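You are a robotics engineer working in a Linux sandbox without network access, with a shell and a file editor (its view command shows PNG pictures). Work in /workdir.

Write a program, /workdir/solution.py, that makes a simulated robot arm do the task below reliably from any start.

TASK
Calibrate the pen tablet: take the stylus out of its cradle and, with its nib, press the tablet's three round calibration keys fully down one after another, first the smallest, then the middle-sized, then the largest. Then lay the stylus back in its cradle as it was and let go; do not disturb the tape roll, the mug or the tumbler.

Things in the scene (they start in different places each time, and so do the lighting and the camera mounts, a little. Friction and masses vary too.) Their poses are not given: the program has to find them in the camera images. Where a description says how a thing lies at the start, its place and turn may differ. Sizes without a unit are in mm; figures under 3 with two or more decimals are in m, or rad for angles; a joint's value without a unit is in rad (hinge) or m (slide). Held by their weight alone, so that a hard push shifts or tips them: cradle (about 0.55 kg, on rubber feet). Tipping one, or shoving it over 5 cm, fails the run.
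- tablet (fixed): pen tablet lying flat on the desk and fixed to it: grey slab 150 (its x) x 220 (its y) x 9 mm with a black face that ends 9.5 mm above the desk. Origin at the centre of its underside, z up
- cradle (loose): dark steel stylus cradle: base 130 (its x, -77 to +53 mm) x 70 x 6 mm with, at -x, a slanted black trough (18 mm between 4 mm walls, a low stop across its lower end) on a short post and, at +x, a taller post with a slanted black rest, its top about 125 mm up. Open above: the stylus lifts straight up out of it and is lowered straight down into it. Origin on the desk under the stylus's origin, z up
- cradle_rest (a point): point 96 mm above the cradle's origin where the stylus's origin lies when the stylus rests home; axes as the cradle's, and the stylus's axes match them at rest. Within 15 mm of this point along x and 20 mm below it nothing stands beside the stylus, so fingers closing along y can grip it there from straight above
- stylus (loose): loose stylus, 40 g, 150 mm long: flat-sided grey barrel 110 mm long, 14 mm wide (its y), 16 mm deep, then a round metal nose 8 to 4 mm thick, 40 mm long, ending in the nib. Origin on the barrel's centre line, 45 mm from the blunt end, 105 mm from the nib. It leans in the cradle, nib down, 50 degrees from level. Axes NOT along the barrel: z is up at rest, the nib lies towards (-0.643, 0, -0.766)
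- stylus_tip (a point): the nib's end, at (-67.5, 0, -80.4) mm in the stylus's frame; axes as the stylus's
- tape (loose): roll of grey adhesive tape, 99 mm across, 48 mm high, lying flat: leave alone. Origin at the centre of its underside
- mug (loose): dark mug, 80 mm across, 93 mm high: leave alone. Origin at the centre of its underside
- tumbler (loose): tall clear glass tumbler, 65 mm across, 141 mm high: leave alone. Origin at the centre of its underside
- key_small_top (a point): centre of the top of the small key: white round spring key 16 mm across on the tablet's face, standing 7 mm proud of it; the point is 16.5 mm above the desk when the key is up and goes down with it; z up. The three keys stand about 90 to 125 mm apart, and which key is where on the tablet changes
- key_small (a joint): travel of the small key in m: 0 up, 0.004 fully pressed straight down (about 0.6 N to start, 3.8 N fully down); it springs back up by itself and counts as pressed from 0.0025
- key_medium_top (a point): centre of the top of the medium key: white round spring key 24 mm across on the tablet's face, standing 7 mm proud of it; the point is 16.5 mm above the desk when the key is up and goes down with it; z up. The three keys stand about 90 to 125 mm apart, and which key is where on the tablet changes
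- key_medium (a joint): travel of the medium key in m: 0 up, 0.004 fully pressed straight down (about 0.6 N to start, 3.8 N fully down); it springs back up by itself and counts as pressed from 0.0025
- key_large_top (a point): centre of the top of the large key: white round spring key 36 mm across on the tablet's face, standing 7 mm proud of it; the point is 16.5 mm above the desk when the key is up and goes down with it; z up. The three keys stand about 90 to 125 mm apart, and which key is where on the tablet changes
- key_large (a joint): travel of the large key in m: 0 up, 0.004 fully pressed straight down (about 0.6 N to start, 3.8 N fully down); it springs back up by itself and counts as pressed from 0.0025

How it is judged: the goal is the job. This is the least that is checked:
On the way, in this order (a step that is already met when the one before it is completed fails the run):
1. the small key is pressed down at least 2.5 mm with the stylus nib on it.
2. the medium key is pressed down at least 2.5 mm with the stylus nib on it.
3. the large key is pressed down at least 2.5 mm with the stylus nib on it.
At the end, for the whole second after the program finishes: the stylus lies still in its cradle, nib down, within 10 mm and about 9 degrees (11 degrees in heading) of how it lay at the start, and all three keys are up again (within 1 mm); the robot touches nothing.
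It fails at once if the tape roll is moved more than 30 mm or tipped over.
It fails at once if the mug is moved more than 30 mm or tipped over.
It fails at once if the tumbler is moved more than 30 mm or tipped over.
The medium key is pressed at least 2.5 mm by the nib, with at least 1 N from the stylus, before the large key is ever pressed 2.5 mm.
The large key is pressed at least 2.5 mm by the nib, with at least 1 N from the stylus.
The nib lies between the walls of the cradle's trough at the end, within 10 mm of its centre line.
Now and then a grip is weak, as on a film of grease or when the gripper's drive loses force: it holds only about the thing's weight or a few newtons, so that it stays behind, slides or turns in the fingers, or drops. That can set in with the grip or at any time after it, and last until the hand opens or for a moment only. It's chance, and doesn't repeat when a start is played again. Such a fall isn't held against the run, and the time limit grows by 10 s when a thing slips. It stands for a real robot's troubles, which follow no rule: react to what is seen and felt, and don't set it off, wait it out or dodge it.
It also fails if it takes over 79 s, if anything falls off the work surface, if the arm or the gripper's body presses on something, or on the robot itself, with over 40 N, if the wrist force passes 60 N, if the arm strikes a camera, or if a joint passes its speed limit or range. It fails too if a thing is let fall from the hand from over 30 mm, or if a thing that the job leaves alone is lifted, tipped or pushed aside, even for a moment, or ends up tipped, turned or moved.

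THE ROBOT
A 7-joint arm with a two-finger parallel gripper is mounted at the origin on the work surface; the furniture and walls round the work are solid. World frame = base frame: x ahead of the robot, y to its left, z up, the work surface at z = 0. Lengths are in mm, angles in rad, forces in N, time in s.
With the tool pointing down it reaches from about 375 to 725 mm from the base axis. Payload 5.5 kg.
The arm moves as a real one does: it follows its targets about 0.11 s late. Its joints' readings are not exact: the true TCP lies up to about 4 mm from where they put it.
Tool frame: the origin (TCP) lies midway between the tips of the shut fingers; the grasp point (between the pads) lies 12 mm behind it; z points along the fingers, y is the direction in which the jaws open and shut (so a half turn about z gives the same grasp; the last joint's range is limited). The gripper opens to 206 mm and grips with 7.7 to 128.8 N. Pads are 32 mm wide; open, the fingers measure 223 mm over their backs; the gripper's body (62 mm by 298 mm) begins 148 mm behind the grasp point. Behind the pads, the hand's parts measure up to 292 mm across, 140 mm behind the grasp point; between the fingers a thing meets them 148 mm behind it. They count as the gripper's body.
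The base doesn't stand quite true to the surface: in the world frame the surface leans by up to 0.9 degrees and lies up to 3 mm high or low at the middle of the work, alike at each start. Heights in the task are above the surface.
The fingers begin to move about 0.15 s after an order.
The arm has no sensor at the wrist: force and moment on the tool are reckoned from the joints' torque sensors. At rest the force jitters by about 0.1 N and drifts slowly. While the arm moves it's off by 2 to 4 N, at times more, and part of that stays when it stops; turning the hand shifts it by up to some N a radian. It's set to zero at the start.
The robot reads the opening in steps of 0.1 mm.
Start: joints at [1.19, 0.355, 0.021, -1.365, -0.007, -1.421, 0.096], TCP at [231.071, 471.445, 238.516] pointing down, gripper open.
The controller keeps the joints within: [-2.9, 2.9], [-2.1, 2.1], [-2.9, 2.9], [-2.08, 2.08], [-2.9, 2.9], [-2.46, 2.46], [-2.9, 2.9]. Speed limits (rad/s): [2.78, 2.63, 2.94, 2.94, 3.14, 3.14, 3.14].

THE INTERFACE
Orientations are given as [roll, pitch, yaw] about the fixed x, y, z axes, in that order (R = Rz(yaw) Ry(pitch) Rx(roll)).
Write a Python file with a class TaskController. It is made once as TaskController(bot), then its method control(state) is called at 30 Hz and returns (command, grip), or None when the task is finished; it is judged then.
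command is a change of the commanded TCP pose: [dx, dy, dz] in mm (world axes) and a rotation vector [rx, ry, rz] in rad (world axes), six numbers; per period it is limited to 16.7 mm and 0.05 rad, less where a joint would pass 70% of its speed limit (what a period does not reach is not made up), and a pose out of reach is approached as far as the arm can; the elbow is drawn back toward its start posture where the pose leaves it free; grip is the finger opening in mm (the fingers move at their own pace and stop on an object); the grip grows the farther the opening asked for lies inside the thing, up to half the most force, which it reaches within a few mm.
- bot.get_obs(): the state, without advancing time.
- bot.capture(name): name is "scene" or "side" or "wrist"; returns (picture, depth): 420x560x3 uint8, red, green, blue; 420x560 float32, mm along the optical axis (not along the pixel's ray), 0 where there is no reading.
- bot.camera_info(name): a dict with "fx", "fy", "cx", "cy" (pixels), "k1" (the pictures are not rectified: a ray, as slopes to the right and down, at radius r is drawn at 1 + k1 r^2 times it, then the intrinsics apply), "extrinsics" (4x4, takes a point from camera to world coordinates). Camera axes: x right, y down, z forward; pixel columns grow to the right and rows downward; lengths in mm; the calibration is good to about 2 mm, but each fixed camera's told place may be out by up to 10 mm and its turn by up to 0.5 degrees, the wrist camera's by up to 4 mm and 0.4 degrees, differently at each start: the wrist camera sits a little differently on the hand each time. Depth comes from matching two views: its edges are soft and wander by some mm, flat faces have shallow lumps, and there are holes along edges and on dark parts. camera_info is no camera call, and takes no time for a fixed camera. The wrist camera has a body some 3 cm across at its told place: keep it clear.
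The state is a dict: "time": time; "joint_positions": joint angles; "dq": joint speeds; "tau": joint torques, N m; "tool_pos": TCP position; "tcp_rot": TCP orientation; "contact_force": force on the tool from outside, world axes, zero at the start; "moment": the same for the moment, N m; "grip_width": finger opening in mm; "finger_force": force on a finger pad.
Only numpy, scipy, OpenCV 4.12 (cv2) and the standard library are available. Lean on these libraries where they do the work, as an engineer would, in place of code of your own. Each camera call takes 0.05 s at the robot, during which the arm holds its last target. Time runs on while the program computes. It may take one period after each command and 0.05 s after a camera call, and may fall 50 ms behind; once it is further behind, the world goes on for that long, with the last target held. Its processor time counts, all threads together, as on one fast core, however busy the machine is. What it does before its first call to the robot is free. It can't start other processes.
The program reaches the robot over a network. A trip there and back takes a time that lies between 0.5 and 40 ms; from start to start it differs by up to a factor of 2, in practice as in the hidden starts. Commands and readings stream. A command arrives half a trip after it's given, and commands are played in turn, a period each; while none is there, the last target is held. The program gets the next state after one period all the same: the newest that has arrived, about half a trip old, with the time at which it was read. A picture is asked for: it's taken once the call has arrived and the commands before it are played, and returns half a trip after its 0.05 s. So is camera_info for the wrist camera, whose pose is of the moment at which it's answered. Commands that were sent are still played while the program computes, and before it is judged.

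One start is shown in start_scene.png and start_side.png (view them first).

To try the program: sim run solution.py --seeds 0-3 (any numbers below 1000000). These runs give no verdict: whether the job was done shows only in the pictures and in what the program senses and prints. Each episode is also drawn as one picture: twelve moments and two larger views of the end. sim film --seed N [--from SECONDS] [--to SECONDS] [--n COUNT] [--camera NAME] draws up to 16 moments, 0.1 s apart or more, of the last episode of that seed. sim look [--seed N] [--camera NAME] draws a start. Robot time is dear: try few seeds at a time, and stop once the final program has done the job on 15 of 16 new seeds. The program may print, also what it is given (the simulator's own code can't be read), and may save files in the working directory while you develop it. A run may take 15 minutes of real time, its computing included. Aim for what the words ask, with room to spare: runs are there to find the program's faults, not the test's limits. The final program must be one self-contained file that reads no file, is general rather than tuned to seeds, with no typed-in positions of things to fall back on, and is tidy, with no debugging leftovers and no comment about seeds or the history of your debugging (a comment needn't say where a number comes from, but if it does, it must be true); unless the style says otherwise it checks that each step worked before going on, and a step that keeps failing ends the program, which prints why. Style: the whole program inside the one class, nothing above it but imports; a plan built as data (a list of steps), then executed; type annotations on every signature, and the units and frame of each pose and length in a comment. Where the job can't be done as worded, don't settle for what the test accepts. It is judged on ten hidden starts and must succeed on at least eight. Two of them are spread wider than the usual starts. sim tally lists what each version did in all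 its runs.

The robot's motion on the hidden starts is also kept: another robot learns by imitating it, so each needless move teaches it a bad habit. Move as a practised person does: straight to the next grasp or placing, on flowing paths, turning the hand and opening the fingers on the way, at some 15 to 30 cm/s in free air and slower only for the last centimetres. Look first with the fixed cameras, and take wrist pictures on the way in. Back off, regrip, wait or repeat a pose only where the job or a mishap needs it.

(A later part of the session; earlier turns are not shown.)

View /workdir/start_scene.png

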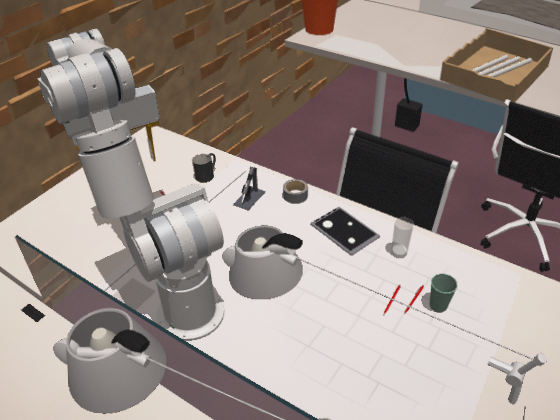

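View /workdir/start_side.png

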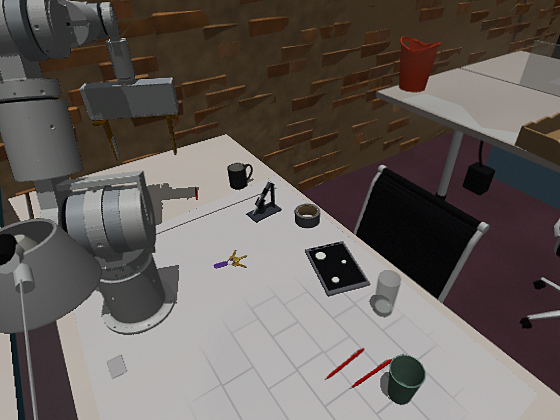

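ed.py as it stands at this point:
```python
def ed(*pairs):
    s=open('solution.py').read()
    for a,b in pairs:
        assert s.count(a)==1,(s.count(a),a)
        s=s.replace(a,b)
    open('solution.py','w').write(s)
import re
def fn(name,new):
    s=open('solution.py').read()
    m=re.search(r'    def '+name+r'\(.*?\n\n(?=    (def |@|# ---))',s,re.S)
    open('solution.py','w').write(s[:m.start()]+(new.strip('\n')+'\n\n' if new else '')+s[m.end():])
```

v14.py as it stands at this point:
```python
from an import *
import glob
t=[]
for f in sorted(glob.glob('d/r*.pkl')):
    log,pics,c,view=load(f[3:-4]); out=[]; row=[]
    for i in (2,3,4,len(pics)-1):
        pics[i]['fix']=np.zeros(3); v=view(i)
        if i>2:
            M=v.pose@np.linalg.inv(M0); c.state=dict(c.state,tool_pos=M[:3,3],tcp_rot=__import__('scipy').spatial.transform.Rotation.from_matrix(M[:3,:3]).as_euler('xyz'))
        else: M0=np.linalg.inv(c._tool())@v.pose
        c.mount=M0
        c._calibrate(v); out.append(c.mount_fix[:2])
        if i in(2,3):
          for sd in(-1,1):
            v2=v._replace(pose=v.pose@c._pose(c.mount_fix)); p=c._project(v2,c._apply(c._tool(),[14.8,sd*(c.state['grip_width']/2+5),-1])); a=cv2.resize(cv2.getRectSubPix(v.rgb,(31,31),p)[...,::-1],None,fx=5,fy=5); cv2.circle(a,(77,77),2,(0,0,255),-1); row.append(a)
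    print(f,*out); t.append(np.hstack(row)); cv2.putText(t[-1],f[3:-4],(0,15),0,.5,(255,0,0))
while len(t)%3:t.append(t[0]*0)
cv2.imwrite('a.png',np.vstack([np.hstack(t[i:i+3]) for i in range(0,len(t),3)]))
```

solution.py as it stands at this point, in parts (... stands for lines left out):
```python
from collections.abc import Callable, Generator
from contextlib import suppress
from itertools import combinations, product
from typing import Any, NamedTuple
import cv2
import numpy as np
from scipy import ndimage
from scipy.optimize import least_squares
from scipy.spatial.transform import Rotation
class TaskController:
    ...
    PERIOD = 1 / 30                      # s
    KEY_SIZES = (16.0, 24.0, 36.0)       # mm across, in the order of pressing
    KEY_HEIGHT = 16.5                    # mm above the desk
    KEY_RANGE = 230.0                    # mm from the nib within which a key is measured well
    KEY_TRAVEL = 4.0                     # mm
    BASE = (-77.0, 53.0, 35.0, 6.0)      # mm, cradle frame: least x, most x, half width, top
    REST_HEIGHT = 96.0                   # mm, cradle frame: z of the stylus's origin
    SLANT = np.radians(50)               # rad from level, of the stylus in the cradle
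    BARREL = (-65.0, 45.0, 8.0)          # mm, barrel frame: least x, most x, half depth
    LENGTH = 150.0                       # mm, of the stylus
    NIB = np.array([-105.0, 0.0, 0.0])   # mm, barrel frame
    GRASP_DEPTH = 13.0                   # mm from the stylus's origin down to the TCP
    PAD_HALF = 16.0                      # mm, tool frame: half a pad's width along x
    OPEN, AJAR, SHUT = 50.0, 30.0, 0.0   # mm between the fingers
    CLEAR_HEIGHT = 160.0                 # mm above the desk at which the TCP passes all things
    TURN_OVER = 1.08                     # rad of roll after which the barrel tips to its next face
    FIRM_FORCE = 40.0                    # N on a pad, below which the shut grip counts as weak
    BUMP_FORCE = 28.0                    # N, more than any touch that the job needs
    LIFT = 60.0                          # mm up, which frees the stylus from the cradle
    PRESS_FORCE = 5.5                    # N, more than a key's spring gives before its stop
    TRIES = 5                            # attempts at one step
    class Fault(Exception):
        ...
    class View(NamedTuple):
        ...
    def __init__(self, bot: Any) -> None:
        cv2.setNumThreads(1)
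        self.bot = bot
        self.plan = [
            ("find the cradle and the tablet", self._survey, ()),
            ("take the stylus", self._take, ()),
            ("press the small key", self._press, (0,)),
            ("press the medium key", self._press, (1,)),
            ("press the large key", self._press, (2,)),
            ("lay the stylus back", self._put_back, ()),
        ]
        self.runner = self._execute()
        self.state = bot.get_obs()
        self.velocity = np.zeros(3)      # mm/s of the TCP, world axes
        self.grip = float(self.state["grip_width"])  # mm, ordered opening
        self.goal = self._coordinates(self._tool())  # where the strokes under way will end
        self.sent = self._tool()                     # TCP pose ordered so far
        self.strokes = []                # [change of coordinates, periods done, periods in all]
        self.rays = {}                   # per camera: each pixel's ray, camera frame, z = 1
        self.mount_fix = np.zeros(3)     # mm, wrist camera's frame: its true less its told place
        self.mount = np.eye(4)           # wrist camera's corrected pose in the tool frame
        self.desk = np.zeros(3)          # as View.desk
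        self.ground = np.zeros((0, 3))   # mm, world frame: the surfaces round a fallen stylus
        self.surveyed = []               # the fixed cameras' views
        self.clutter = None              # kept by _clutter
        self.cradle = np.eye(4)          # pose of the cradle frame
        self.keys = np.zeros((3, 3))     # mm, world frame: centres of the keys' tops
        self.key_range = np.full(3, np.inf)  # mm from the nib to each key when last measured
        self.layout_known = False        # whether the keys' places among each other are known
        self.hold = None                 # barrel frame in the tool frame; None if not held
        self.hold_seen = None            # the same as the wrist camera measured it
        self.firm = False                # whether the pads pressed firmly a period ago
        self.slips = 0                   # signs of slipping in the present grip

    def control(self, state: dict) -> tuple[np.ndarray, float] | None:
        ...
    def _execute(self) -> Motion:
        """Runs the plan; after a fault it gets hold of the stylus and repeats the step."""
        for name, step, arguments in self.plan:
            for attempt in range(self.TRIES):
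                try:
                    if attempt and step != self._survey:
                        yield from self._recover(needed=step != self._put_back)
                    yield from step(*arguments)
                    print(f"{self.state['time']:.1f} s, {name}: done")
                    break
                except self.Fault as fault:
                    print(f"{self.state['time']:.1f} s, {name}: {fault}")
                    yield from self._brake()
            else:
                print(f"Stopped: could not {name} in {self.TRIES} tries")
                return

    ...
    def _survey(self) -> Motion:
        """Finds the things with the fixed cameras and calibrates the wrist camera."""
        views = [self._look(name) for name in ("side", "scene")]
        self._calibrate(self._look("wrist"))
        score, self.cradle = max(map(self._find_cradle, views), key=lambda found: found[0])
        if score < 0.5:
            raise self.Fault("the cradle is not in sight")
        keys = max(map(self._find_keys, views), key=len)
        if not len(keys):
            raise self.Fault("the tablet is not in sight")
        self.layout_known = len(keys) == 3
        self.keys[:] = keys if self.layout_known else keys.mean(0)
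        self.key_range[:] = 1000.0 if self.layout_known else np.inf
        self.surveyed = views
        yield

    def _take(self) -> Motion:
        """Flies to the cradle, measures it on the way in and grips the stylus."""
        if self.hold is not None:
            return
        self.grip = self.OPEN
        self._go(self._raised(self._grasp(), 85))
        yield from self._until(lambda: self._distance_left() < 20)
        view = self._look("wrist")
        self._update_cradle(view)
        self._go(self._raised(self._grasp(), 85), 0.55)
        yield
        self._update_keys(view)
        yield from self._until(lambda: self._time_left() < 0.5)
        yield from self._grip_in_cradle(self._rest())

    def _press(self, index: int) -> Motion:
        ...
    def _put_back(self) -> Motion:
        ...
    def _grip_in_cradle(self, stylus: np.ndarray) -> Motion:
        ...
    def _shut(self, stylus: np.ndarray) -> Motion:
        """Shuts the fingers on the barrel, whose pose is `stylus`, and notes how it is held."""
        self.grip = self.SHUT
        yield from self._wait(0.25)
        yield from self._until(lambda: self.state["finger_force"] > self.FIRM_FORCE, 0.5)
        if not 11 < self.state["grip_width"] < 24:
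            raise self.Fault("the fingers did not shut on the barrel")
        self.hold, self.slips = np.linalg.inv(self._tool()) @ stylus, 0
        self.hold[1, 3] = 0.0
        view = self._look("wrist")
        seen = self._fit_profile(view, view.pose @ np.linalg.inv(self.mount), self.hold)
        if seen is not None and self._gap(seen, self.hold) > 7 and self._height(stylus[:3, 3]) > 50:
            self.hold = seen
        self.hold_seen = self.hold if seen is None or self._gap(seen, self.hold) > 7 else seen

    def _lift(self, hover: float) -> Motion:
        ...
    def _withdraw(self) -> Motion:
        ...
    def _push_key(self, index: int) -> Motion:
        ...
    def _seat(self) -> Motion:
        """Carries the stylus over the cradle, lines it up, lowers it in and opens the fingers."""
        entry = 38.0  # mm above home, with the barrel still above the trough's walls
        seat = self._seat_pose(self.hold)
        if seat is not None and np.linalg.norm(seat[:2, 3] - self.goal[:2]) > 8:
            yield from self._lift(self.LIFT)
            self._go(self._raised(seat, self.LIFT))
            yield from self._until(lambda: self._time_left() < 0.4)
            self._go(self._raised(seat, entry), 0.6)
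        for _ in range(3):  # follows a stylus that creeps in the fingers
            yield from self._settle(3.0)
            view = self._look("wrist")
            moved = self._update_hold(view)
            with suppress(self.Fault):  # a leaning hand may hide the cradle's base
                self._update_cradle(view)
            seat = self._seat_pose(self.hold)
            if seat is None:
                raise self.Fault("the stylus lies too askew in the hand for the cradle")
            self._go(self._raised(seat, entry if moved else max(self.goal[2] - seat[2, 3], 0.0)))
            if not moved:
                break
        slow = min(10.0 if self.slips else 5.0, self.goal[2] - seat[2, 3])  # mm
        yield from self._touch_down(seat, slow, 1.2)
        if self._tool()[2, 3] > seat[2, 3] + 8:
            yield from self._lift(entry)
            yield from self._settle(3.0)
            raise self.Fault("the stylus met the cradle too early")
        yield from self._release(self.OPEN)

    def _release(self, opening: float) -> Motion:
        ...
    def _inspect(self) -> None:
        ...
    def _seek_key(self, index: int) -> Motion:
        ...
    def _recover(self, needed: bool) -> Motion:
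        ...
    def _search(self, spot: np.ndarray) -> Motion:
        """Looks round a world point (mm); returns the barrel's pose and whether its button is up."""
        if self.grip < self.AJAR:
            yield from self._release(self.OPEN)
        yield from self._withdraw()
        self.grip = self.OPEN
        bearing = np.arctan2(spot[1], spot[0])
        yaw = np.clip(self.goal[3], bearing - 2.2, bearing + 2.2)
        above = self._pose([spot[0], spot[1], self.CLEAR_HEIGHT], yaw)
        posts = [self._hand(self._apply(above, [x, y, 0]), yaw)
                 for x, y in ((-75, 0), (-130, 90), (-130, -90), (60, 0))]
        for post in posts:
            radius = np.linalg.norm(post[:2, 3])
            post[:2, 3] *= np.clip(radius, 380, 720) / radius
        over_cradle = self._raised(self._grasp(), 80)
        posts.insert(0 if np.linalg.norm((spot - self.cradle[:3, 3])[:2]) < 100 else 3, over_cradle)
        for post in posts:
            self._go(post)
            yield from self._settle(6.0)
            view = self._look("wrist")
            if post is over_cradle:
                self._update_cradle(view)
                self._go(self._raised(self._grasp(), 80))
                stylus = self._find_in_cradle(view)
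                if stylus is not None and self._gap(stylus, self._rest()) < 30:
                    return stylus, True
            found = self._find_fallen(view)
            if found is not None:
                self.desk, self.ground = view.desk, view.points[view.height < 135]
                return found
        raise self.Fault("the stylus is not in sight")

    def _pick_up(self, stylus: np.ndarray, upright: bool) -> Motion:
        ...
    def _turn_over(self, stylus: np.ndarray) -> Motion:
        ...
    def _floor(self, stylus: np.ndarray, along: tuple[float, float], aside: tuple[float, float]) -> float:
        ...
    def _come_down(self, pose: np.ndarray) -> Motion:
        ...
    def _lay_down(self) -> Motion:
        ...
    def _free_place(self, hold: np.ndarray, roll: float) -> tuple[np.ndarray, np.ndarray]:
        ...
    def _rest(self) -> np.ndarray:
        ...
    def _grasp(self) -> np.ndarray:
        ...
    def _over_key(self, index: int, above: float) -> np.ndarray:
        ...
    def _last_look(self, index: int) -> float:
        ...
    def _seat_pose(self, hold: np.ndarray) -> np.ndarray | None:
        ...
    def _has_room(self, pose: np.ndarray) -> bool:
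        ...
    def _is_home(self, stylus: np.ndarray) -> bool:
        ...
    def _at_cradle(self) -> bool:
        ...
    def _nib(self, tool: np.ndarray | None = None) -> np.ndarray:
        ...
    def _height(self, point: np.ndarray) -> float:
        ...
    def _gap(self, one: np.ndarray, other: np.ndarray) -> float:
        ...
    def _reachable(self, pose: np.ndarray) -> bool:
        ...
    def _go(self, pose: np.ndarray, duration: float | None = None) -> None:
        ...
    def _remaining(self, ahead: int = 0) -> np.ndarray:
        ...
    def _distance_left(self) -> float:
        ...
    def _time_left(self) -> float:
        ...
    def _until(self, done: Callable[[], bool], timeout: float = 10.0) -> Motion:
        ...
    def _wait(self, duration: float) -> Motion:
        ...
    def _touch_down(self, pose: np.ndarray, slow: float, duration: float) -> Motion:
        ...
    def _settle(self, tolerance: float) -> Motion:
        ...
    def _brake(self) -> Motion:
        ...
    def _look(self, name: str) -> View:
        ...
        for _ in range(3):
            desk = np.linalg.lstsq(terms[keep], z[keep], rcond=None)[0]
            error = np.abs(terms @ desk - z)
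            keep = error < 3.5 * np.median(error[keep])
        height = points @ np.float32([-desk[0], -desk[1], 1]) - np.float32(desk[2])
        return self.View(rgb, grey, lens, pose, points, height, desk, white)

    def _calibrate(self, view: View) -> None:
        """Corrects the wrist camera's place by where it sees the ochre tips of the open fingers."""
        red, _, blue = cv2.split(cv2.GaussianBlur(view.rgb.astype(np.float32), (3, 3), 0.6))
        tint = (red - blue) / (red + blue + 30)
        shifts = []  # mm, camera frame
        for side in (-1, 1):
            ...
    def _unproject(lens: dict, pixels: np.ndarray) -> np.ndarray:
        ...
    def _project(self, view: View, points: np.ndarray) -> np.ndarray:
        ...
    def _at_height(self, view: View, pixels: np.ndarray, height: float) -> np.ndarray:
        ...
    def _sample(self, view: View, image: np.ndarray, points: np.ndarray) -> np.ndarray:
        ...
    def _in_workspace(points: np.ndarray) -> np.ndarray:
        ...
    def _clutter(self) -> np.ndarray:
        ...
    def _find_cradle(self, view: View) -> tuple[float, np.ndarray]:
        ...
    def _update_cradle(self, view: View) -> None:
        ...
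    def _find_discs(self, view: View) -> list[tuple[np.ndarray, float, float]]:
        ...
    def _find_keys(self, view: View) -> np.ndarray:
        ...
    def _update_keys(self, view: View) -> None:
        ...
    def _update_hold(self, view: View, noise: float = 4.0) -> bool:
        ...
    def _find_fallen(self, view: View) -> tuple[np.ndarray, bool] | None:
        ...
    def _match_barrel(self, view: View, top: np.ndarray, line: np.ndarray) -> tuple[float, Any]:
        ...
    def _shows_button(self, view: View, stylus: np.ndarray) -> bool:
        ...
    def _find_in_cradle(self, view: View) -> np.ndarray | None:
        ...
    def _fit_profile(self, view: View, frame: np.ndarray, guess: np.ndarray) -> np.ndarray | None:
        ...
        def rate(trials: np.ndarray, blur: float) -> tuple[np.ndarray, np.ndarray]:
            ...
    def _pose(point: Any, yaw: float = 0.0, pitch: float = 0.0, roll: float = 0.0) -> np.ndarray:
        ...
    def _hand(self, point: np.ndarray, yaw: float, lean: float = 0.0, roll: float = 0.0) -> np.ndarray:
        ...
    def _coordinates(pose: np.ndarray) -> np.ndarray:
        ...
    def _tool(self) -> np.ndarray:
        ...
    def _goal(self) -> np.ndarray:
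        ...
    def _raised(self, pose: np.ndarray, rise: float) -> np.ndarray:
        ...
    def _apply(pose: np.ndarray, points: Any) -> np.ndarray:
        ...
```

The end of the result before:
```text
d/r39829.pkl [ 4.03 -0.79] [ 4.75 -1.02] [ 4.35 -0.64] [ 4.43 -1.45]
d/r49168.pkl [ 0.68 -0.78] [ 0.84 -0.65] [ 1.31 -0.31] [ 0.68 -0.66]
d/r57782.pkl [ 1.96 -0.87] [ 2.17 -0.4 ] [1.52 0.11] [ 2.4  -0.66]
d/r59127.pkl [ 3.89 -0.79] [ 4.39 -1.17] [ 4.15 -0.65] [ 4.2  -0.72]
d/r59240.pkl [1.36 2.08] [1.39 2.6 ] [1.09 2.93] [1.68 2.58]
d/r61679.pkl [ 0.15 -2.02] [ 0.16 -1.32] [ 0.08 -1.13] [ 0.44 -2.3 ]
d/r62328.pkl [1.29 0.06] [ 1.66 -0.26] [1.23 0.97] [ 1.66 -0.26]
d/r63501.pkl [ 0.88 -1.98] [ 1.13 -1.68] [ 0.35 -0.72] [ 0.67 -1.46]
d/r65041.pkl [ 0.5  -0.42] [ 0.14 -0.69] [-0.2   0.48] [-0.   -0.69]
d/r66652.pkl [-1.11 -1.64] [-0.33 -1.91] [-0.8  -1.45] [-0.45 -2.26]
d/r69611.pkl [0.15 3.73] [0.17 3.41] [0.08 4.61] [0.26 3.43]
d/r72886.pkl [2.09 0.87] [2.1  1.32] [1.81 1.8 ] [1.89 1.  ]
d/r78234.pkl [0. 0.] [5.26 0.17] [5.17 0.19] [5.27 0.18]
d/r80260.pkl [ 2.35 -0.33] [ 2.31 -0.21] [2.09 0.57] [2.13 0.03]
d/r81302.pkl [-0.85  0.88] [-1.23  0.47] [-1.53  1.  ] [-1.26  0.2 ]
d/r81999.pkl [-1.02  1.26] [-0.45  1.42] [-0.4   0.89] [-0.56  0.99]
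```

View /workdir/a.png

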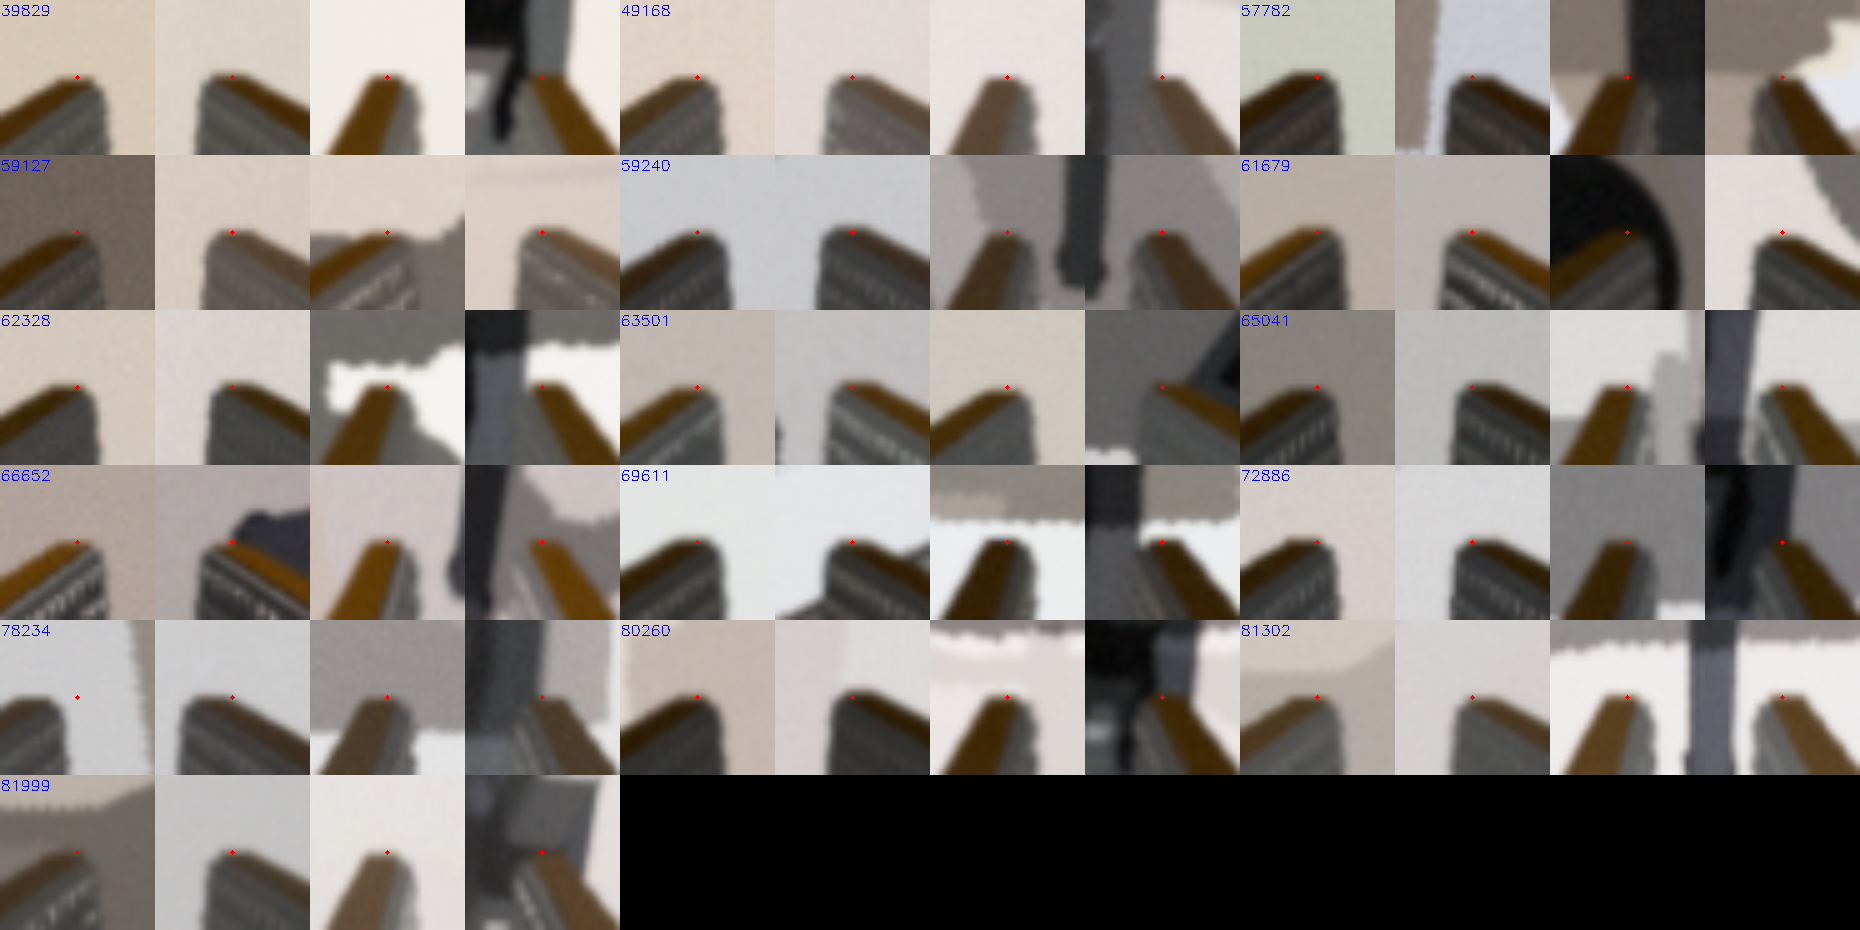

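```bash
cd /workdir; cat > e5.py <<'E'
from ed import *
fn('_calibrate','''
    def _calibrate(self, view: View) -> View:
        """Corrects the wrist camera's place, and the view, by where the ochre fingertips show."""
        shifts = []  # mm, camera frame
        for side in (-1, 1):
            # mm, tool frame: the middle of the fingertip's edge on the camera's side
            tip = [14.8, side * (self.state["grip_width"] / 2 + 5), -1]
            tip = self._apply(np.linalg.inv(self.mount), tip)
            u, v = np.rint(self._project(view, self._apply(view.pose, tip))).astype(int) - 16
            red, _, blue = cv2.split(cv2.GaussianBlur(np.float32(view.rgb[v:v + 33, u:u + 33]), (3, 3), 0.6))
            tint = (red - blue) / (red + blue + 30)
            labels, _ = ndimage.label(tint > (np.median(tint[:4]) + np.percentile(tint, 98.5)) / 2,
                                      np.ones((3, 3)))
            rows, columns = np.nonzero(labels == labels.flat[tint.argmax()])
            if len(rows) < 15 or rows.min() == 0:
                return view
            edge = rows <= rows.min() + 2
            seen = np.array([u + columns[edge].mean(), v + rows[edge].mean() - 2.1])
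            shifts.append(tip - tip[2] * self._unproject(view.lens, seen))
        shift = np.mean(shifts, axis=0)
        if np.linalg.norm(shifts[0] - shift) > 4:
            return view
        if self.calibrated and np.linalg.norm(shift) < 1.5:  # two looks that agree are averaged
            shift /= 2
        self.calibrated = True
        self.mount_fix, self.mount = self.mount_fix + shift, self.mount @ self._pose(shift)
        moved = view.pose[:3, :3] @ shift  # mm, world axes
        return view._replace(pose=self._pose(moved) @ view.pose, points=view.points + np.float32(moved),
                             desk=view.desk + [0, 0, moved[2]])
''')
ed(("""        self._calibrate(self._look("wrist"))
""","""        wrist = self._look("wrist")
        self.mount = np.linalg.inv(self._tool()) @ wrist.pose
        self._calibrate(wrist)
"""),
("""        view = self._look("wrist")
        self._update_cradle(view)
        self._go""","""        view = self._calibrate(self._look("wrist"))
        if not self.calibrated:
            raise self.Fault("the wrist camera does not see the fingertips")
        self._update_cradle(view)
        self._go"""),
("        self.desk = np.zeros(3) ","        self.calibrated = False          # whether the two have been measured\n        self.desk = np.zeros(3) "),
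("""                    if attempt and step != self._survey:""","""                    if attempt and self.hold_seen is not None:  # the stylus has been gripped"""),
("""        self.grip = self.OPEN
        self._go(self._raised(self._grasp(), 85))""","""        yield from self._release(self.OPEN)
        yield from self._withdraw()
        self._go(self._raised(self._grasp(), 85))"""),
)
E
python3 e5.py; python3 v14.py; cat solution.py | sed -n 1,520p
```

```text
d/r39829.pkl [ 4.54 -1.09] [ 4.65 -0.95] [ 4.39 -0.57] [ 4.29 -1.38]
d/r49168.pkl [ 0.65 -0.7 ] [ 0.37 -0.31] [ 0.64 -0.12] [ 0.32 -0.32]
d/r57782.pkl [ 2.2  -1.12] [ 2.09 -0.37] [1.82 0.03] [ 2.38 -0.59]
d/r59127.pkl [ 4.32 -1.09] [ 4.24 -1.09] [ 4.2  -0.58] [ 4.34 -0.97]
d/r59240.pkl [1.19 2.16] [1.45 2.59] [1.07 2.94] [1.57 2.63]
d/r61679.pkl [ 0.27 -1.96] [ 0.13 -1.56] [ 0.02 -0.55] [ 0.41 -2.23]
d/r62328.pkl [1.18 0.11] [ 1.63 -0.19] [1.24 0.97] [ 1.63 -0.19]
d/r63501.pkl [ 0.77 -1.93] [ 0.55 -1.95] [ 0.19 -0.35] [ 0.44 -1.44]
d/r65041.pkl [0. 0.] [ 0.13 -0.68] [-0.09  0.26] [ 0.05 -0.37]
d/r66652.pkl [-1.01 -1.61] [-0.3  -1.89] [-0.74 -1.43] [-0.45 -2.19]
d/r69611.pkl [0.06 3.65] [0.18 3.48] [0.05 4.68] [0.11 3.45]
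d/r72886.pkl [0. 0.] [2.09 1.37] [1.73 1.85] [1.93 1.1 ]
d/r78234.pkl [5.3  0.09] [5.26 0.24] [5.13 0.25] [5.19 0.23]
d/r80260.pkl [ 2.04 -0.3 ] [ 2.36 -0.16] [2.14 0.63] [ 2.37 -0.16]
d/r81302.pkl [-1.23  0.9 ] [-0.69  0.13] [-1.57  1.06] [-0.63  0.14]
d/r81999.pkl [-1.07  1.32] [-0.45  1.45] [-0.24  0.47] [-0.31  0.52]
from collections.abc import Callable, Generator
from contextlib import suppress
from itertools import combinations, product
from typing import Any, NamedTuple

import cv2
import numpy as np
from scipy import ndimage
from scipy.optimize import least_squares
from scipy.spatial.transform import Rotation


class TaskController:
    """Takes the stylus, presses the tablet's keys from small to large, and puts it back.

    Lengths are in mm, angles in rad, forces in N, times in s. Poses are 4x4 matrices.
    Poses and points are in the world frame unless a comment names another one:
      tool frame    origin at the TCP, z along the fingers, y across the jaws;
      cradle frame  origin on the desk, x from the trough to the rest, z up;
      barrel frame  the stylus's origin, x to its blunt end, z out of the face with the button.
    A "height" is measured from the desk. A "lean" tips the wrist towards the tool's +x.
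    """

    Motion = Generator[None, None, Any]  # a coroutine that yields once per period

    PERIOD = 1 / 30                      # s
    KEY_SIZES = (16.0, 24.0, 36.0)       # mm across, in the order of pressing
    KEY_HEIGHT = 16.5                    # mm above the desk
    KEY_RANGE = 230.0                    # mm from the nib within which a key is measured well
    KEY_TRAVEL = 4.0                     # mm
    BASE = (-77.0, 53.0, 35.0, 6.0)      # mm, cradle frame: least x, most x, half width, top
    REST_HEIGHT = 96.0                   # mm, cradle frame: z of the stylus's origin
    SLANT = np.radians(50)               # rad from level, of the stylus in the cradle
    BARREL = (-65.0, 45.0, 8.0)          # mm, barrel frame: least x, most x, half depth
    LENGTH = 150.0                       # mm, of the stylus
    NIB = np.array([-105.0, 0.0, 0.0])   # mm, barrel frame
    GRASP_DEPTH = 13.0                   # mm from the stylus's origin down to the TCP
    PAD_HALF = 16.0                      # mm, tool frame: half a pad's width along x
    OPEN, AJAR, SHUT = 50.0, 30.0, 0.0   # mm between the fingers
    CLEAR_HEIGHT = 160.0                 # mm above the desk at which the TCP passes all things
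    TURN_OVER = 1.08                     # rad of roll after which the barrel tips to its next face
    FIRM_FORCE = 40.0                    # N on a pad, below which the shut grip counts as weak
    BUMP_FORCE = 28.0                    # N, more than any touch that the job needs
    LIFT = 60.0                          # mm up, which frees the stylus from the cradle
    PRESS_FORCE = 5.5                    # N, more than a key's spring gives before its stop
    TRIES = 5                            # attempts at one step

    class Fault(Exception):
        """A step's check has failed; the text says why."""

    class View(NamedTuple):
        """One picture with what is needed to measure in it."""
        rgb: np.ndarray      # colours
        grey: np.ndarray     # brightness
        lens: dict           # intrinsics, pixels
        pose: np.ndarray     # camera pose, world frame, mm
        points: np.ndarray   # a point per pixel, world frame, mm; NaN without depth
        height: np.ndarray   # mm above the desk per pixel; NaN without depth
        desk: np.ndarray     # (a, b, c) of the desk's plane z = a x + b y + c, world frame, mm
        white: float         # brightness of the desk

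    def __init__(self, bot: Any) -> None:
        cv2.setNumThreads(1)
        self.bot = bot
        self.plan = [
            ("find the cradle and the tablet", self._survey, ()),
            ("take the stylus", self._take, ()),
            ("press the small key", self._press, (0,)),
            ("press the medium key", self._press, (1,)),
            ("press the large key", self._press, (2,)),
            ("lay the stylus back", self._put_back, ()),
        ]
        self.runner = self._execute()
        self.state = bot.get_obs()
        self.velocity = np.zeros(3)      # mm/s of the TCP, world axes
        self.grip = float(self.state["grip_width"])  # mm, ordered opening
        self.goal = self._coordinates(self._tool())  # where the strokes under way will end
        self.sent = self._tool()                     # TCP pose ordered so far
        self.strokes = []                # [change of coordinates, periods done, periods in all]
        self.rays = {}                   # per camera: each pixel's ray, camera frame, z = 1
        self.mount_fix = np.zeros(3)     # mm, wrist camera's frame: its true less its told place
        self.mount = np.eye(4)           # wrist camera's corrected pose in the tool frame
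        self.calibrated = False          # whether the two have been measured
        self.desk = np.zeros(3)          # as View.desk
        self.ground = np.zeros((0, 3))   # mm, world frame: the surfaces round a fallen stylus
        self.surveyed = []               # the fixed cameras' views
        self.clutter = None              # kept by _clutter
        self.cradle = np.eye(4)          # pose of the cradle frame
        self.keys = np.zeros((3, 3))     # mm, world frame: centres of the keys' tops
        self.key_range = np.full(3, np.inf)  # mm from the nib to each key when last measured
        self.layout_known = False        # whether the keys' places among each other are known
        self.hold = None                 # barrel frame in the tool frame; None if not held
        self.hold_seen = None            # the same as the wrist camera measured it
        self.firm = False                # whether the pads pressed firmly a period ago
        self.slips = 0                   # signs of slipping in the present grip

    def control(self, state: dict) -> tuple[np.ndarray, float] | None:
        """Advances the plan by a period; returns the TCP's change (mm, rad, world axes)."""
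        elapsed = max(state["time"] - self.state["time"], self.PERIOD)
        self.velocity = (state["tool_pos"] - self.state["tool_pos"]) / elapsed
        self.state = state
        try:
            next(self.runner)
        except StopIteration:
            return None
        for stroke in self.strokes:
            stroke[1] += 1
        self.strokes = [s for s in self.strokes if s[1] < s[2]]
        now = self.goal - self._remaining()
        target = self._hand(now[:3], *now[3:])
        turn = Rotation.from_matrix(target[:3, :3] @ self.sent[:3, :3].T).as_rotvec()
        command = np.r_[target[:3, 3] - self.sent[:3, 3], turn]
        self.sent = target
        return command, self.grip

    def _execute(self) -> Motion:
        """Runs the plan; after a fault it gets hold of the stylus and repeats the step."""
        for name, step, arguments in self.plan:
            for attempt in range(self.TRIES):
                try:
                    if attempt and self.hold_seen is not None:  # the stylus has been gripped
                        yield from self._recover(needed=step != self._put_back)
                    yield from step(*arguments)
                    print(f"{self.state['time']:.1f} s, {name}: done")
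                    break
                except self.Fault as fault:
                    print(f"{self.state['time']:.1f} s, {name}: {fault}")
                    yield from self._brake()
            else:
                print(f"Stopped: could not {name} in {self.TRIES} tries")
                return

    # ------------------------------------------------------------------ steps of the plan

    def _survey(self) -> Motion:
        """Finds the things with the fixed cameras and calibrates the wrist camera."""
        views = [self._look(name) for name in ("side", "scene")]
        wrist = self._look("wrist")
        self.mount = np.linalg.inv(self._tool()) @ wrist.pose
        self._calibrate(wrist)
        score, self.cradle = max(map(self._find_cradle, views), key=lambda found: found[0])
        if score < 0.5:
            raise self.Fault("the cradle is not in sight")
        keys = max(map(self._find_keys, views), key=len)
        if not len(keys):
            raise self.Fault("the tablet is not in sight")
        self.layout_known = len(keys) == 3
        self.keys[:] = keys if self.layout_known else keys.mean(0)
        self.key_range[:] = 1000.0 if self.layout_known else np.inf
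        self.surveyed = views
        yield

    def _take(self) -> Motion:
        """Flies to the cradle, measures it on the way in and grips the stylus."""
        if self.hold is not None:
            return
        yield from self._release(self.OPEN)
        yield from self._withdraw()
        self._go(self._raised(self._grasp(), 85))
        yield from self._until(lambda: self._distance_left() < 20)
        view = self._calibrate(self._look("wrist"))
        if not self.calibrated:
            raise self.Fault("the wrist camera does not see the fingertips")
        self._update_cradle(view)
        self._go(self._raised(self._grasp(), 85), 0.55)
        yield
        self._update_keys(view)
        yield from self._until(lambda: self._time_left() < 0.5)
        yield from self._grip_in_cradle(self._rest())

    def _press(self, index: int) -> Motion:
        """Carries the nib to a key and pushes the key down to its stop."""
        far = self._at_cradle() or np.linalg.norm((self._nib() - self.keys[index])[:2]) > 150
        hover = self.LIFT if far else 22.0  # mm of the nib above the keys, on the way
        yield from self._lift(hover)
        self._go(self._over_key(index, hover))
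        yield from self._wait(0.2)
        self._inspect()
        if far:
            last_look = self._last_look(index)
            yield from self._until(
                lambda: np.linalg.norm(self.state["tool_pos"] - self.goal[:3]) < last_look + 15)
            self._inspect()
        if self.key_range[index] > self.KEY_RANGE:
            yield from self._seek_key(index)
        self._go(self._over_key(index, hover))
        yield from self._until(lambda: self._time_left() < 0.45)
        self._go(self._raised(self._goal(), 7 - hover), 0.8 if far else 0.6)
        yield from self._until(lambda: self._time_left() < 0.15)
        yield from self._push_key(index)

    def _put_back(self) -> Motion:
        """Lowers the stylus into the cradle, lets go and checks how it lies."""
        if self.hold is not None:
            yield from self._seat()
        yield from self._withdraw()
        yield from self._settle(3.0)
        lying = self._find_in_cradle(self._look("wrist"))
        if lying is None or not self._is_home(lying):
            raise self.Fault("the stylus does not lie home in the cradle")

    # ------------------------------------------------------------------ parts of steps

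    def _grip_in_cradle(self, stylus: np.ndarray) -> Motion:
        """Goes down round the barrel, whose pose in the cradle is `stylus`, and grips it."""
        grasp = self._pose((stylus - self._rest())[:3, 3]) @ self._grasp()
        self._go(grasp, 1.15)
        yield from self._settle(2.5)
        yield from self._shut(stylus)

    def _shut(self, stylus: np.ndarray) -> Motion:
        """Shuts the fingers on the barrel, whose pose is `stylus`, and notes how it is held."""
        self.grip = self.SHUT
        yield from self._wait(0.25)
        yield from self._until(lambda: self.state["finger_force"] > self.FIRM_FORCE, 0.5)
        if not 11 < self.state["grip_width"] < 24:
            raise self.Fault("the fingers did not shut on the barrel")
        self.hold, self.slips = np.linalg.inv(self._tool()) @ stylus, 0
        self.hold[1, 3] = 0.0
        view = self._look("wrist")
        seen = self._fit_profile(view, view.pose @ np.linalg.inv(self.mount), self.hold)
        if seen is not None and self._gap(seen, self.hold) > 7 and self._height(stylus[:3, 3]) > 50:
            self.hold = seen
        self.hold_seen = self.hold if seen is None or self._gap(seen, self.hold) > 7 else seen

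    def _lift(self, hover: float) -> Motion:
        """Starts raising the nib to `hover` mm above key height; ends once it is free to travel."""
        rise = hover + self.KEY_HEIGHT - self._height(self._nib(self._goal()))  # mm
        if rise > 3:
            self._go(self._raised(self._goal(), rise), np.sqrt(rise / 85))
            yield from self._wait(0.52 if self._at_cradle() else 0.25)

    def _withdraw(self) -> Motion:
        """Starts raising the empty hand above the things; ends once it is nearly there."""
        rise = self.CLEAR_HEIGHT - self._height(self.goal)  # mm
        if rise > 3:
            self._go(self._raised(self._goal(), rise))
            yield from self._until(lambda: self._distance_left() < 12)

    def _push_key(self, index: int) -> Motion:
        """Creeps down until a key's stop is felt, and checks that its spring came before."""
        top = self.keys[index][2]  # mm, world z
        trace = []                 # (nib above the key's top in mm, upward force in N)
        while True:
            trace.append((self._nib()[2] - top, self.state["contact_force"][2]))
            level, force = np.array(trace).T
            force -= np.median(force[level >= min(1.5, level[0])][-8:])
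            if force[-1] > self.PRESS_FORCE:
                break
            if self._nib(self._goal())[2] < top - self.KEY_TRAVEL - 7:
                self.slips += 1
                raise self.Fault("the key's stop was not felt")
            self.goal[2] -= (18.0 if level[-1] > 0 else 11.0) * self.PERIOD  # mm/s
            yield from self._wait(self.PERIOD)
        before_stop = force[(level > level[-1] + 0.9) & (level < level[-1] + 2.5)]
        if level[-1] > 1 or not before_stop.size or before_stop.mean() < 0.9:
            self.key_range[index] = np.inf
            raise self.Fault("the nib met something hard, not the key's spring")

    def _seat(self) -> Motion:
        """Carries the stylus over the cradle, lines it up, lowers it in and opens the fingers."""
        entry = 38.0  # mm above home, with the barrel still above the trough's walls
        seat = self._seat_pose(self.hold)
        if seat is not None and np.linalg.norm(seat[:2, 3] - self.goal[:2]) > 8:
            yield from self._lift(self.LIFT)
            self._go(self._raised(seat, self.LIFT))
            yield from self._until(lambda: self._time_left() < 0.4)
            self._go(self._raised(seat, entry), 0.6)
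        for _ in range(3):  # follows a stylus that creeps in the fingers
            yield from self._settle(3.0)
            view = self._look("wrist")
            moved = self._update_hold(view)
            with suppress(self.Fault):  # a leaning hand may hide the cradle's base
                self._update_cradle(view)
            seat = self._seat_pose(self.hold)
            if seat is None:
                raise self.Fault("the stylus lies too askew in the hand for the cradle")
            self._go(self._raised(seat, entry if moved else max(self.goal[2] - seat[2, 3], 0.0)))
            if not moved:
                break
        slow = min(10.0 if self.slips else 5.0, self.goal[2] - seat[2, 3])  # mm
        yield from self._touch_down(seat, slow, 1.2)
        if self._tool()[2, 3] > seat[2, 3] + 8:
            yield from self._lift(entry)
            yield from self._settle(3.0)
            raise self.Fault("the stylus met the cradle too early")
        yield from self._release(self.OPEN)

    def _release(self, opening: float) -> Motion:
        """Opens the fingers to `opening` mm; ends once they are off the barrel."""
        self.hold, self.grip = None, opening
        yield from self._until(lambda: self.state["grip_width"] > min(opening - 3, 26), 1.5)

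    def _inspect(self) -> None:
        """Takes a wrist picture to refine the keys and to see that the stylus has not slipped."""
        view = self._look("wrist")
        self._update_keys(view)
        if self._update_hold(view):
            raise self.Fault("the stylus has slipped in the fingers")

    # ------------------------------------------------------------------ mishaps

    def _seek_key(self, index: int) -> Motion:
        """Draws the hand back so that a key the wrist camera has missed lies before the fingers."""
        pose = self._over_key(index, self.LIFT)
        pose[:2, 3] += 70 * np.sign(pose[:2, 1] @ (pose - self.cradle)[:2, 3]) * pose[:2, 1]
        pose[:2, 3] -= 40 * pose[:2, 0]
        self._go(pose)
        yield from self._settle(3.0)
        self._inspect()
        if self.key_range[index] > self.KEY_RANGE:
            raise self.Fault("the key is not in sight")

    def _recover(self, needed: bool) -> Motion:
        """Gets the stylus firmly in hand; it may stay home in the cradle unless `needed`."""
        spot = self._tool()[:3, 3]  # mm, world frame: where to look for a lost stylus
        if self.hold is not None:
            if not self._at_cradle():
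                yield from self._lift(22.0)
                yield from self._until(lambda: not self.strokes)
            self._update_hold(self._look("wrist"))
            if self._seat_pose(self.hold) is None:
                spot = yield from self._lay_down()
            elif needed and (self.slips > 1 or self.state["finger_force"] < self.FIRM_FORCE):
                yield from self._seat()
                spot = self.cradle[:3, 3]
            else:
                return
        for _ in range(6):
            stylus, upright = yield from self._search(spot)
            if self._gap(stylus, self._rest()) < 30:
                if needed or not self._is_home(stylus):
                    yield from self._grip_in_cradle(self._rest() if self._is_home(stylus) else stylus)
                return
            spot = None if upright else (yield from self._turn_over(stylus))
            if spot is None:
                yield from self._pick_up(stylus, upright)
                if upright and self._seat_pose(self.hold) is not None:
                    return
                spot = yield from self._lay_down()
        raise self.Fault("the stylus could not be turned the right way up")

    def _search(self, spot: np.ndarray) -> Motion:
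        """Looks round a world point (mm); returns the barrel's pose and whether its button is up."""
        if self.grip < self.AJAR:
            yield from self._release(self.OPEN)
        yield from self._withdraw()
        self.grip = self.OPEN
        bearing = np.arctan2(spot[1], spot[0])
        yaw = np.clip(self.goal[3], bearing - 2.2, bearing + 2.2)
        above = self._pose([spot[0], spot[1], self.CLEAR_HEIGHT], yaw)
        posts = [self._hand(self._apply(above, [x, y, 0]), yaw)
                 for x, y in ((-75, 0), (-130, 90), (-130, -90), (60, 0))]
        for post in posts:
            radius = np.linalg.norm(post[:2, 3])
            post[:2, 3] *= np.clip(radius, 380, 720) / radius
        over_cradle = self._raised(self._grasp(), 80)
        posts.insert(0 if np.linalg.norm((spot - self.cradle[:3, 3])[:2]) < 100 else 3, over_cradle)
        for post in posts:
            self._go(post)
            yield from self._settle(6.0)
            view = self._look("wrist")
            if post is over_cradle:
                self._update_cradle(view)
                self._go(self._raised(self._grasp(), 80))
                stylus = self._find_in_cradle(view)
                if stylus is not None and self._gap(stylus, self._rest()) < 30:
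                    return stylus, True
            found = self._find_fallen(view)
            if found is not None:
                self.desk, self.ground = view.desk, view.points[view.height < 135]
                return found
        raise self.Fault("the stylus is not in sight")

    def _pick_up(self, stylus: np.ndarray, upright: bool) -> Motion:
        """Lifts the fallen stylus, whose barrel has the pose `stylus`.

        If it is the right way up, the hand leans over its blunt end, as it does in the cradle.
        If not, or if there is no room to lean, it is gripped from above to be laid elsewhere.
        """
        leans = (0.8, 0.65, 0.5, 0.0) if upright else (0.0,)  # rad
        for lean, x, flip in product(leans + (-0.3, 0.3), (-10, -22, 2, -36, 16), (0, np.pi)):
            floor = self._floor(stylus, (x + 14 * lean - 18, x + 14 * lean + 18), (13, 29))
            z = floor + 1.5 + self.PAD_HALF * abs(np.sin(lean))  # x and z: mm, barrel frame
            grasp = stylus @ self._hand([x, 0, z], 0, lean) @ self._pose([0, 0, 0], flip)
            useful = lean < 0.4 or self._seat_pose(np.linalg.inv(grasp) @ stylus) is not None
            if floor < (-4 if lean else 2) and useful and self._has_room(grasp):
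                break
        else:
            raise self.Fault("the fallen stylus cannot be reached")
        self.grip = self.AJAR
        yield from self._come_down(grasp)
        yield from self._shut(stylus)
        yield from self._withdraw()
        self._update_hold(self._look("wrist"))
        if lean > 0.4:  # rights the hand, rising as the nib swings down
            self._go(self._hand(self.goal[:3] + [0, 0, 60], np.arctan2(self.goal[1], self.goal[0])))
            yield from self._until(lambda: self._time_left() < 0.5)

    def _turn_over(self, stylus: np.ndarray) -> Motion:
        """Grips the fallen stylus by its ends and rolls it onto its next face.

        Returns where it then lies (world mm), or None if its ends cannot be reached.
        """
        floor = max(self._floor(stylus, span, (0, 20)) for span in ((-132, -109), (52, 76)))
        grasps = [stylus @ self._hand([-29, 0, floor + 1.5], yaw) for yaw in (np.pi / 2, -np.pi / 2)]
        grasp = min(filter(self._has_room, grasps), default=None,
                    key=lambda pose: abs(self._coordinates(pose)[3] - self.goal[3]))
        if floor > -4.5 or grasp is None:
            return None
        self.grip = self.LENGTH + 22
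        yield from self._come_down(grasp)
        view = self._look("wrist")
        towards = np.sign(self._apply(np.linalg.inv(stylus), view.pose[:3, 3])[1])
        facing = self._shows_button(view, stylus @ self._pose([0, 0, 0], roll=-towards * np.pi / 2))
        roll = self.TURN_OVER * (towards if facing else -towards)
        try:
            place, pose = self._free_place(np.linalg.inv(grasp) @ stylus, roll)
        except self.Fault:
            place, pose = self._free_place(np.linalg.inv(grasp) @ stylus, -roll)
        self.grip = self.LENGTH - 4
        yield from self._wait(0.5)
        yield from self._withdraw()
        yield from self._come_down(pose)
        self.grip = self.LENGTH + 22
        yield from self._wait(0.4)
        return place

    def _floor(self, stylus: np.ndarray, along: tuple[float, float], aside: tuple[float, float]) -> float:
        """How low fingertips can go (z) in a span of x and of |y|; all in mm, barrel frame."""
        x, y, z = self._apply(np.linalg.inv(stylus), self.ground).T
        under = z[(x > along[0]) & (x < along[1]) & (np.abs(y) > aside[0]) & (np.abs(y) < aside[1])]
        return max(-7.5, np.percentile(under, 95) - 2) if under.size else -7.5

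    def _come_down(self, pose: np.ndarray) -> Motion:
        """Travels above the things to a TCP pose near the desk and goes straight down to it."""
        self._go(self._raised(pose, max(self.goal[2] - pose[2, 3], 100)))
        yield from self._until(lambda: self._time_left() < 0.45)
        yield from self._touch_down(pose, 8.0, 1.4)
        self.goal[2] = max(self.goal[2], self._tool()[2, 3])
        if self.goal[2] > pose[2, 3] + 15:
            raise self.Fault("something is in the way down to the desk")

    def _lay_down(self) -> Motion:
        """Lays the held stylus on bare desk; returns where (world mm)."""
        place, pose = self._free_place(self.hold, 0.0)
        yield from self._lift(self.CLEAR_HEIGHT - self.KEY_HEIGHT)
        yield from self._until(lambda: self._distance_left() < 20)
        yield from self._come_down(pose)
        arm = self._apply(self._goal(), [0, 0, -self.GRASP_DEPTH]) - self._nib(self._goal())
        length = np.linalg.norm(arm)  # mm from the nib to the grip
        spare = self._height(self.goal) - self.PAD_HALF * abs(pose[2, 0]) - 5  # mm below the pads
        if spare > 10:  # the nib stays down while the barrel swivels level in a light grip
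            self.grip = self.state["grip_width"]
            yield from self._wait(0.3)
            start, out = self._goal(), arm[:2] / np.linalg.norm(arm[:2])
            for angle in np.linspace(*np.arcsin([arm[2] / length, (arm[2] - spare) / length]), 7)[1:]:
                swung = length * np.r_[out * np.cos(angle), np.sin(angle)]
                self._go(self._pose(swung - arm) @ start, 0.7)
                yield from self._wait(0.35)
            yield from self._settle(2.0)
        yield from self._release(self.AJAR)
        return place

    def _free_place(self, hold: np.ndarray, roll: float) -> tuple[np.ndarray, np.ndarray]:
        """The nearest place (world mm) good for a regrip, and the TCP pose to lay the stylus there.

        `hold` is the barrel frame in the tool frame; `roll` turns the barrel about its length.
        """
        slope = 0.0 if roll else np.arctan2(-hold[2, 0], -hold[2, 2])  # rad, with the hand upright
        laid = self._pose(self.NIB + [0, 0, 11 if roll else 0], pitch=-max(0.0, slope - 0.7)) \
            @ self._pose(-self.NIB, roll=roll) @ np.linalg.inv(hold)  # TCP in the place's frame
        places = [self._pose([0, 0, 0], bearing) @ self._pose([radius, 0, 0], turn)
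                  for radius, bearing, turn in product((400, 460, 530, 600), np.arange(-1.3, 1.4, 0.12),
                                                       (0, 0.35, -0.35, 0.7, -0.7, 1.3, -1.3, 2.9, -2.9))]
        places.sort(key=lambda place: np.linalg.norm(
            (self._coordinates(place @ laid) - self.goal)[:4] * [1, 1, 0, 200]))
        for lean, place in product((0.8, 0.0), places):  # rad, of the regrip
            place[2, 3] += self.BARREL[2] - self._height(place[:3, 3])
            x, y, _ = self._apply(np.linalg.inv(place), self._clutter()).T
            bare = not np.any((x > -140) & (x < 85) & (np.abs(y) < 38))
            if bare and self._has_room(place @ laid) and self._has_room(place @ self._hand([0, 0, 0], 0, lean)):
                return place[:3, 3], place @ laid
        raise self.Fault("there is no room to lay the stylus down")

    # ------------------------------------------------------------------ poses of the job

    def _rest(self) -> np.ndarray:
        """Pose of the barrel frame when the stylus lies home."""
        return self.cradle @ self._pose([0, 0, self.REST_HEIGHT], pitch=-self.SLANT)

    def _grasp(self) -> np.ndarray:
        """TCP pose that grips the stylus at home from straight above."""
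        yaw = np.arctan2(self.cradle[1, 0], self.cradle[0, 0])
        point = self._rest()[:3, 3] - [0, 0, self.GRASP_DEPTH]
        ahead = np.cos(yaw - np.arctan2(point[1], point[0])) > -0.8
        return self._hand(point, yaw if ahead else yaw + np.pi)

    def _over_key(self, index: int, above: float) -> np.ndarray:
        """TCP pose with the nib `above` mm over a key that turns the hand the least."""
        for lean, turn in product((0, -0.15, 0.15, -0.3, 0.3), (0, 0.4, -0.4, 0.9, -0.9, 1.6, -1.6)):
            pose = self._hand(np.zeros(3), self.goal[3] + turn, lean)
            pose[:3, 3] = self.keys[index] + [0, 0, above] - self._nib(pose)
            if self._reachable(pose) and self._reachable(self._raised(pose, -above)):
                return pose
        raise self.Fault("the key is out of reach")

    def _last_look(self, index: int) -> float:
        """How far in mm before the goal the hand will start to hide a key, or else all keys."""
        back = self.state["tool_pos"][:2] - self.goal[:2]
        back = np.r_[back / np.linalg.norm(back), 0]
        distances = np.arange(50.0, self.KEY_RANGE - 15, 10.0)
        x, y, z = self._apply(np.linalg.inv(self._goal() @ self.mount),  # mm, camera frame
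                              self.keys - distances[:, None, None] * back).T
        radius = np.array(self.KEY_SIZES)[:, None] / 2
        shows = (np.abs(x - 0.035 * z) - radius > 0.135 * z) & (y + radius < 0.2 * z)
        return next(iter(np.r_[distances[shows[index]], distances[shows.any(0)]]), 100.0)

    def _seat_pose(self, hold: np.ndarray) -> np.ndarray | None:
        """TCP pose that lays a stylus so held home, or so nearly that it slides there; else None."""
```

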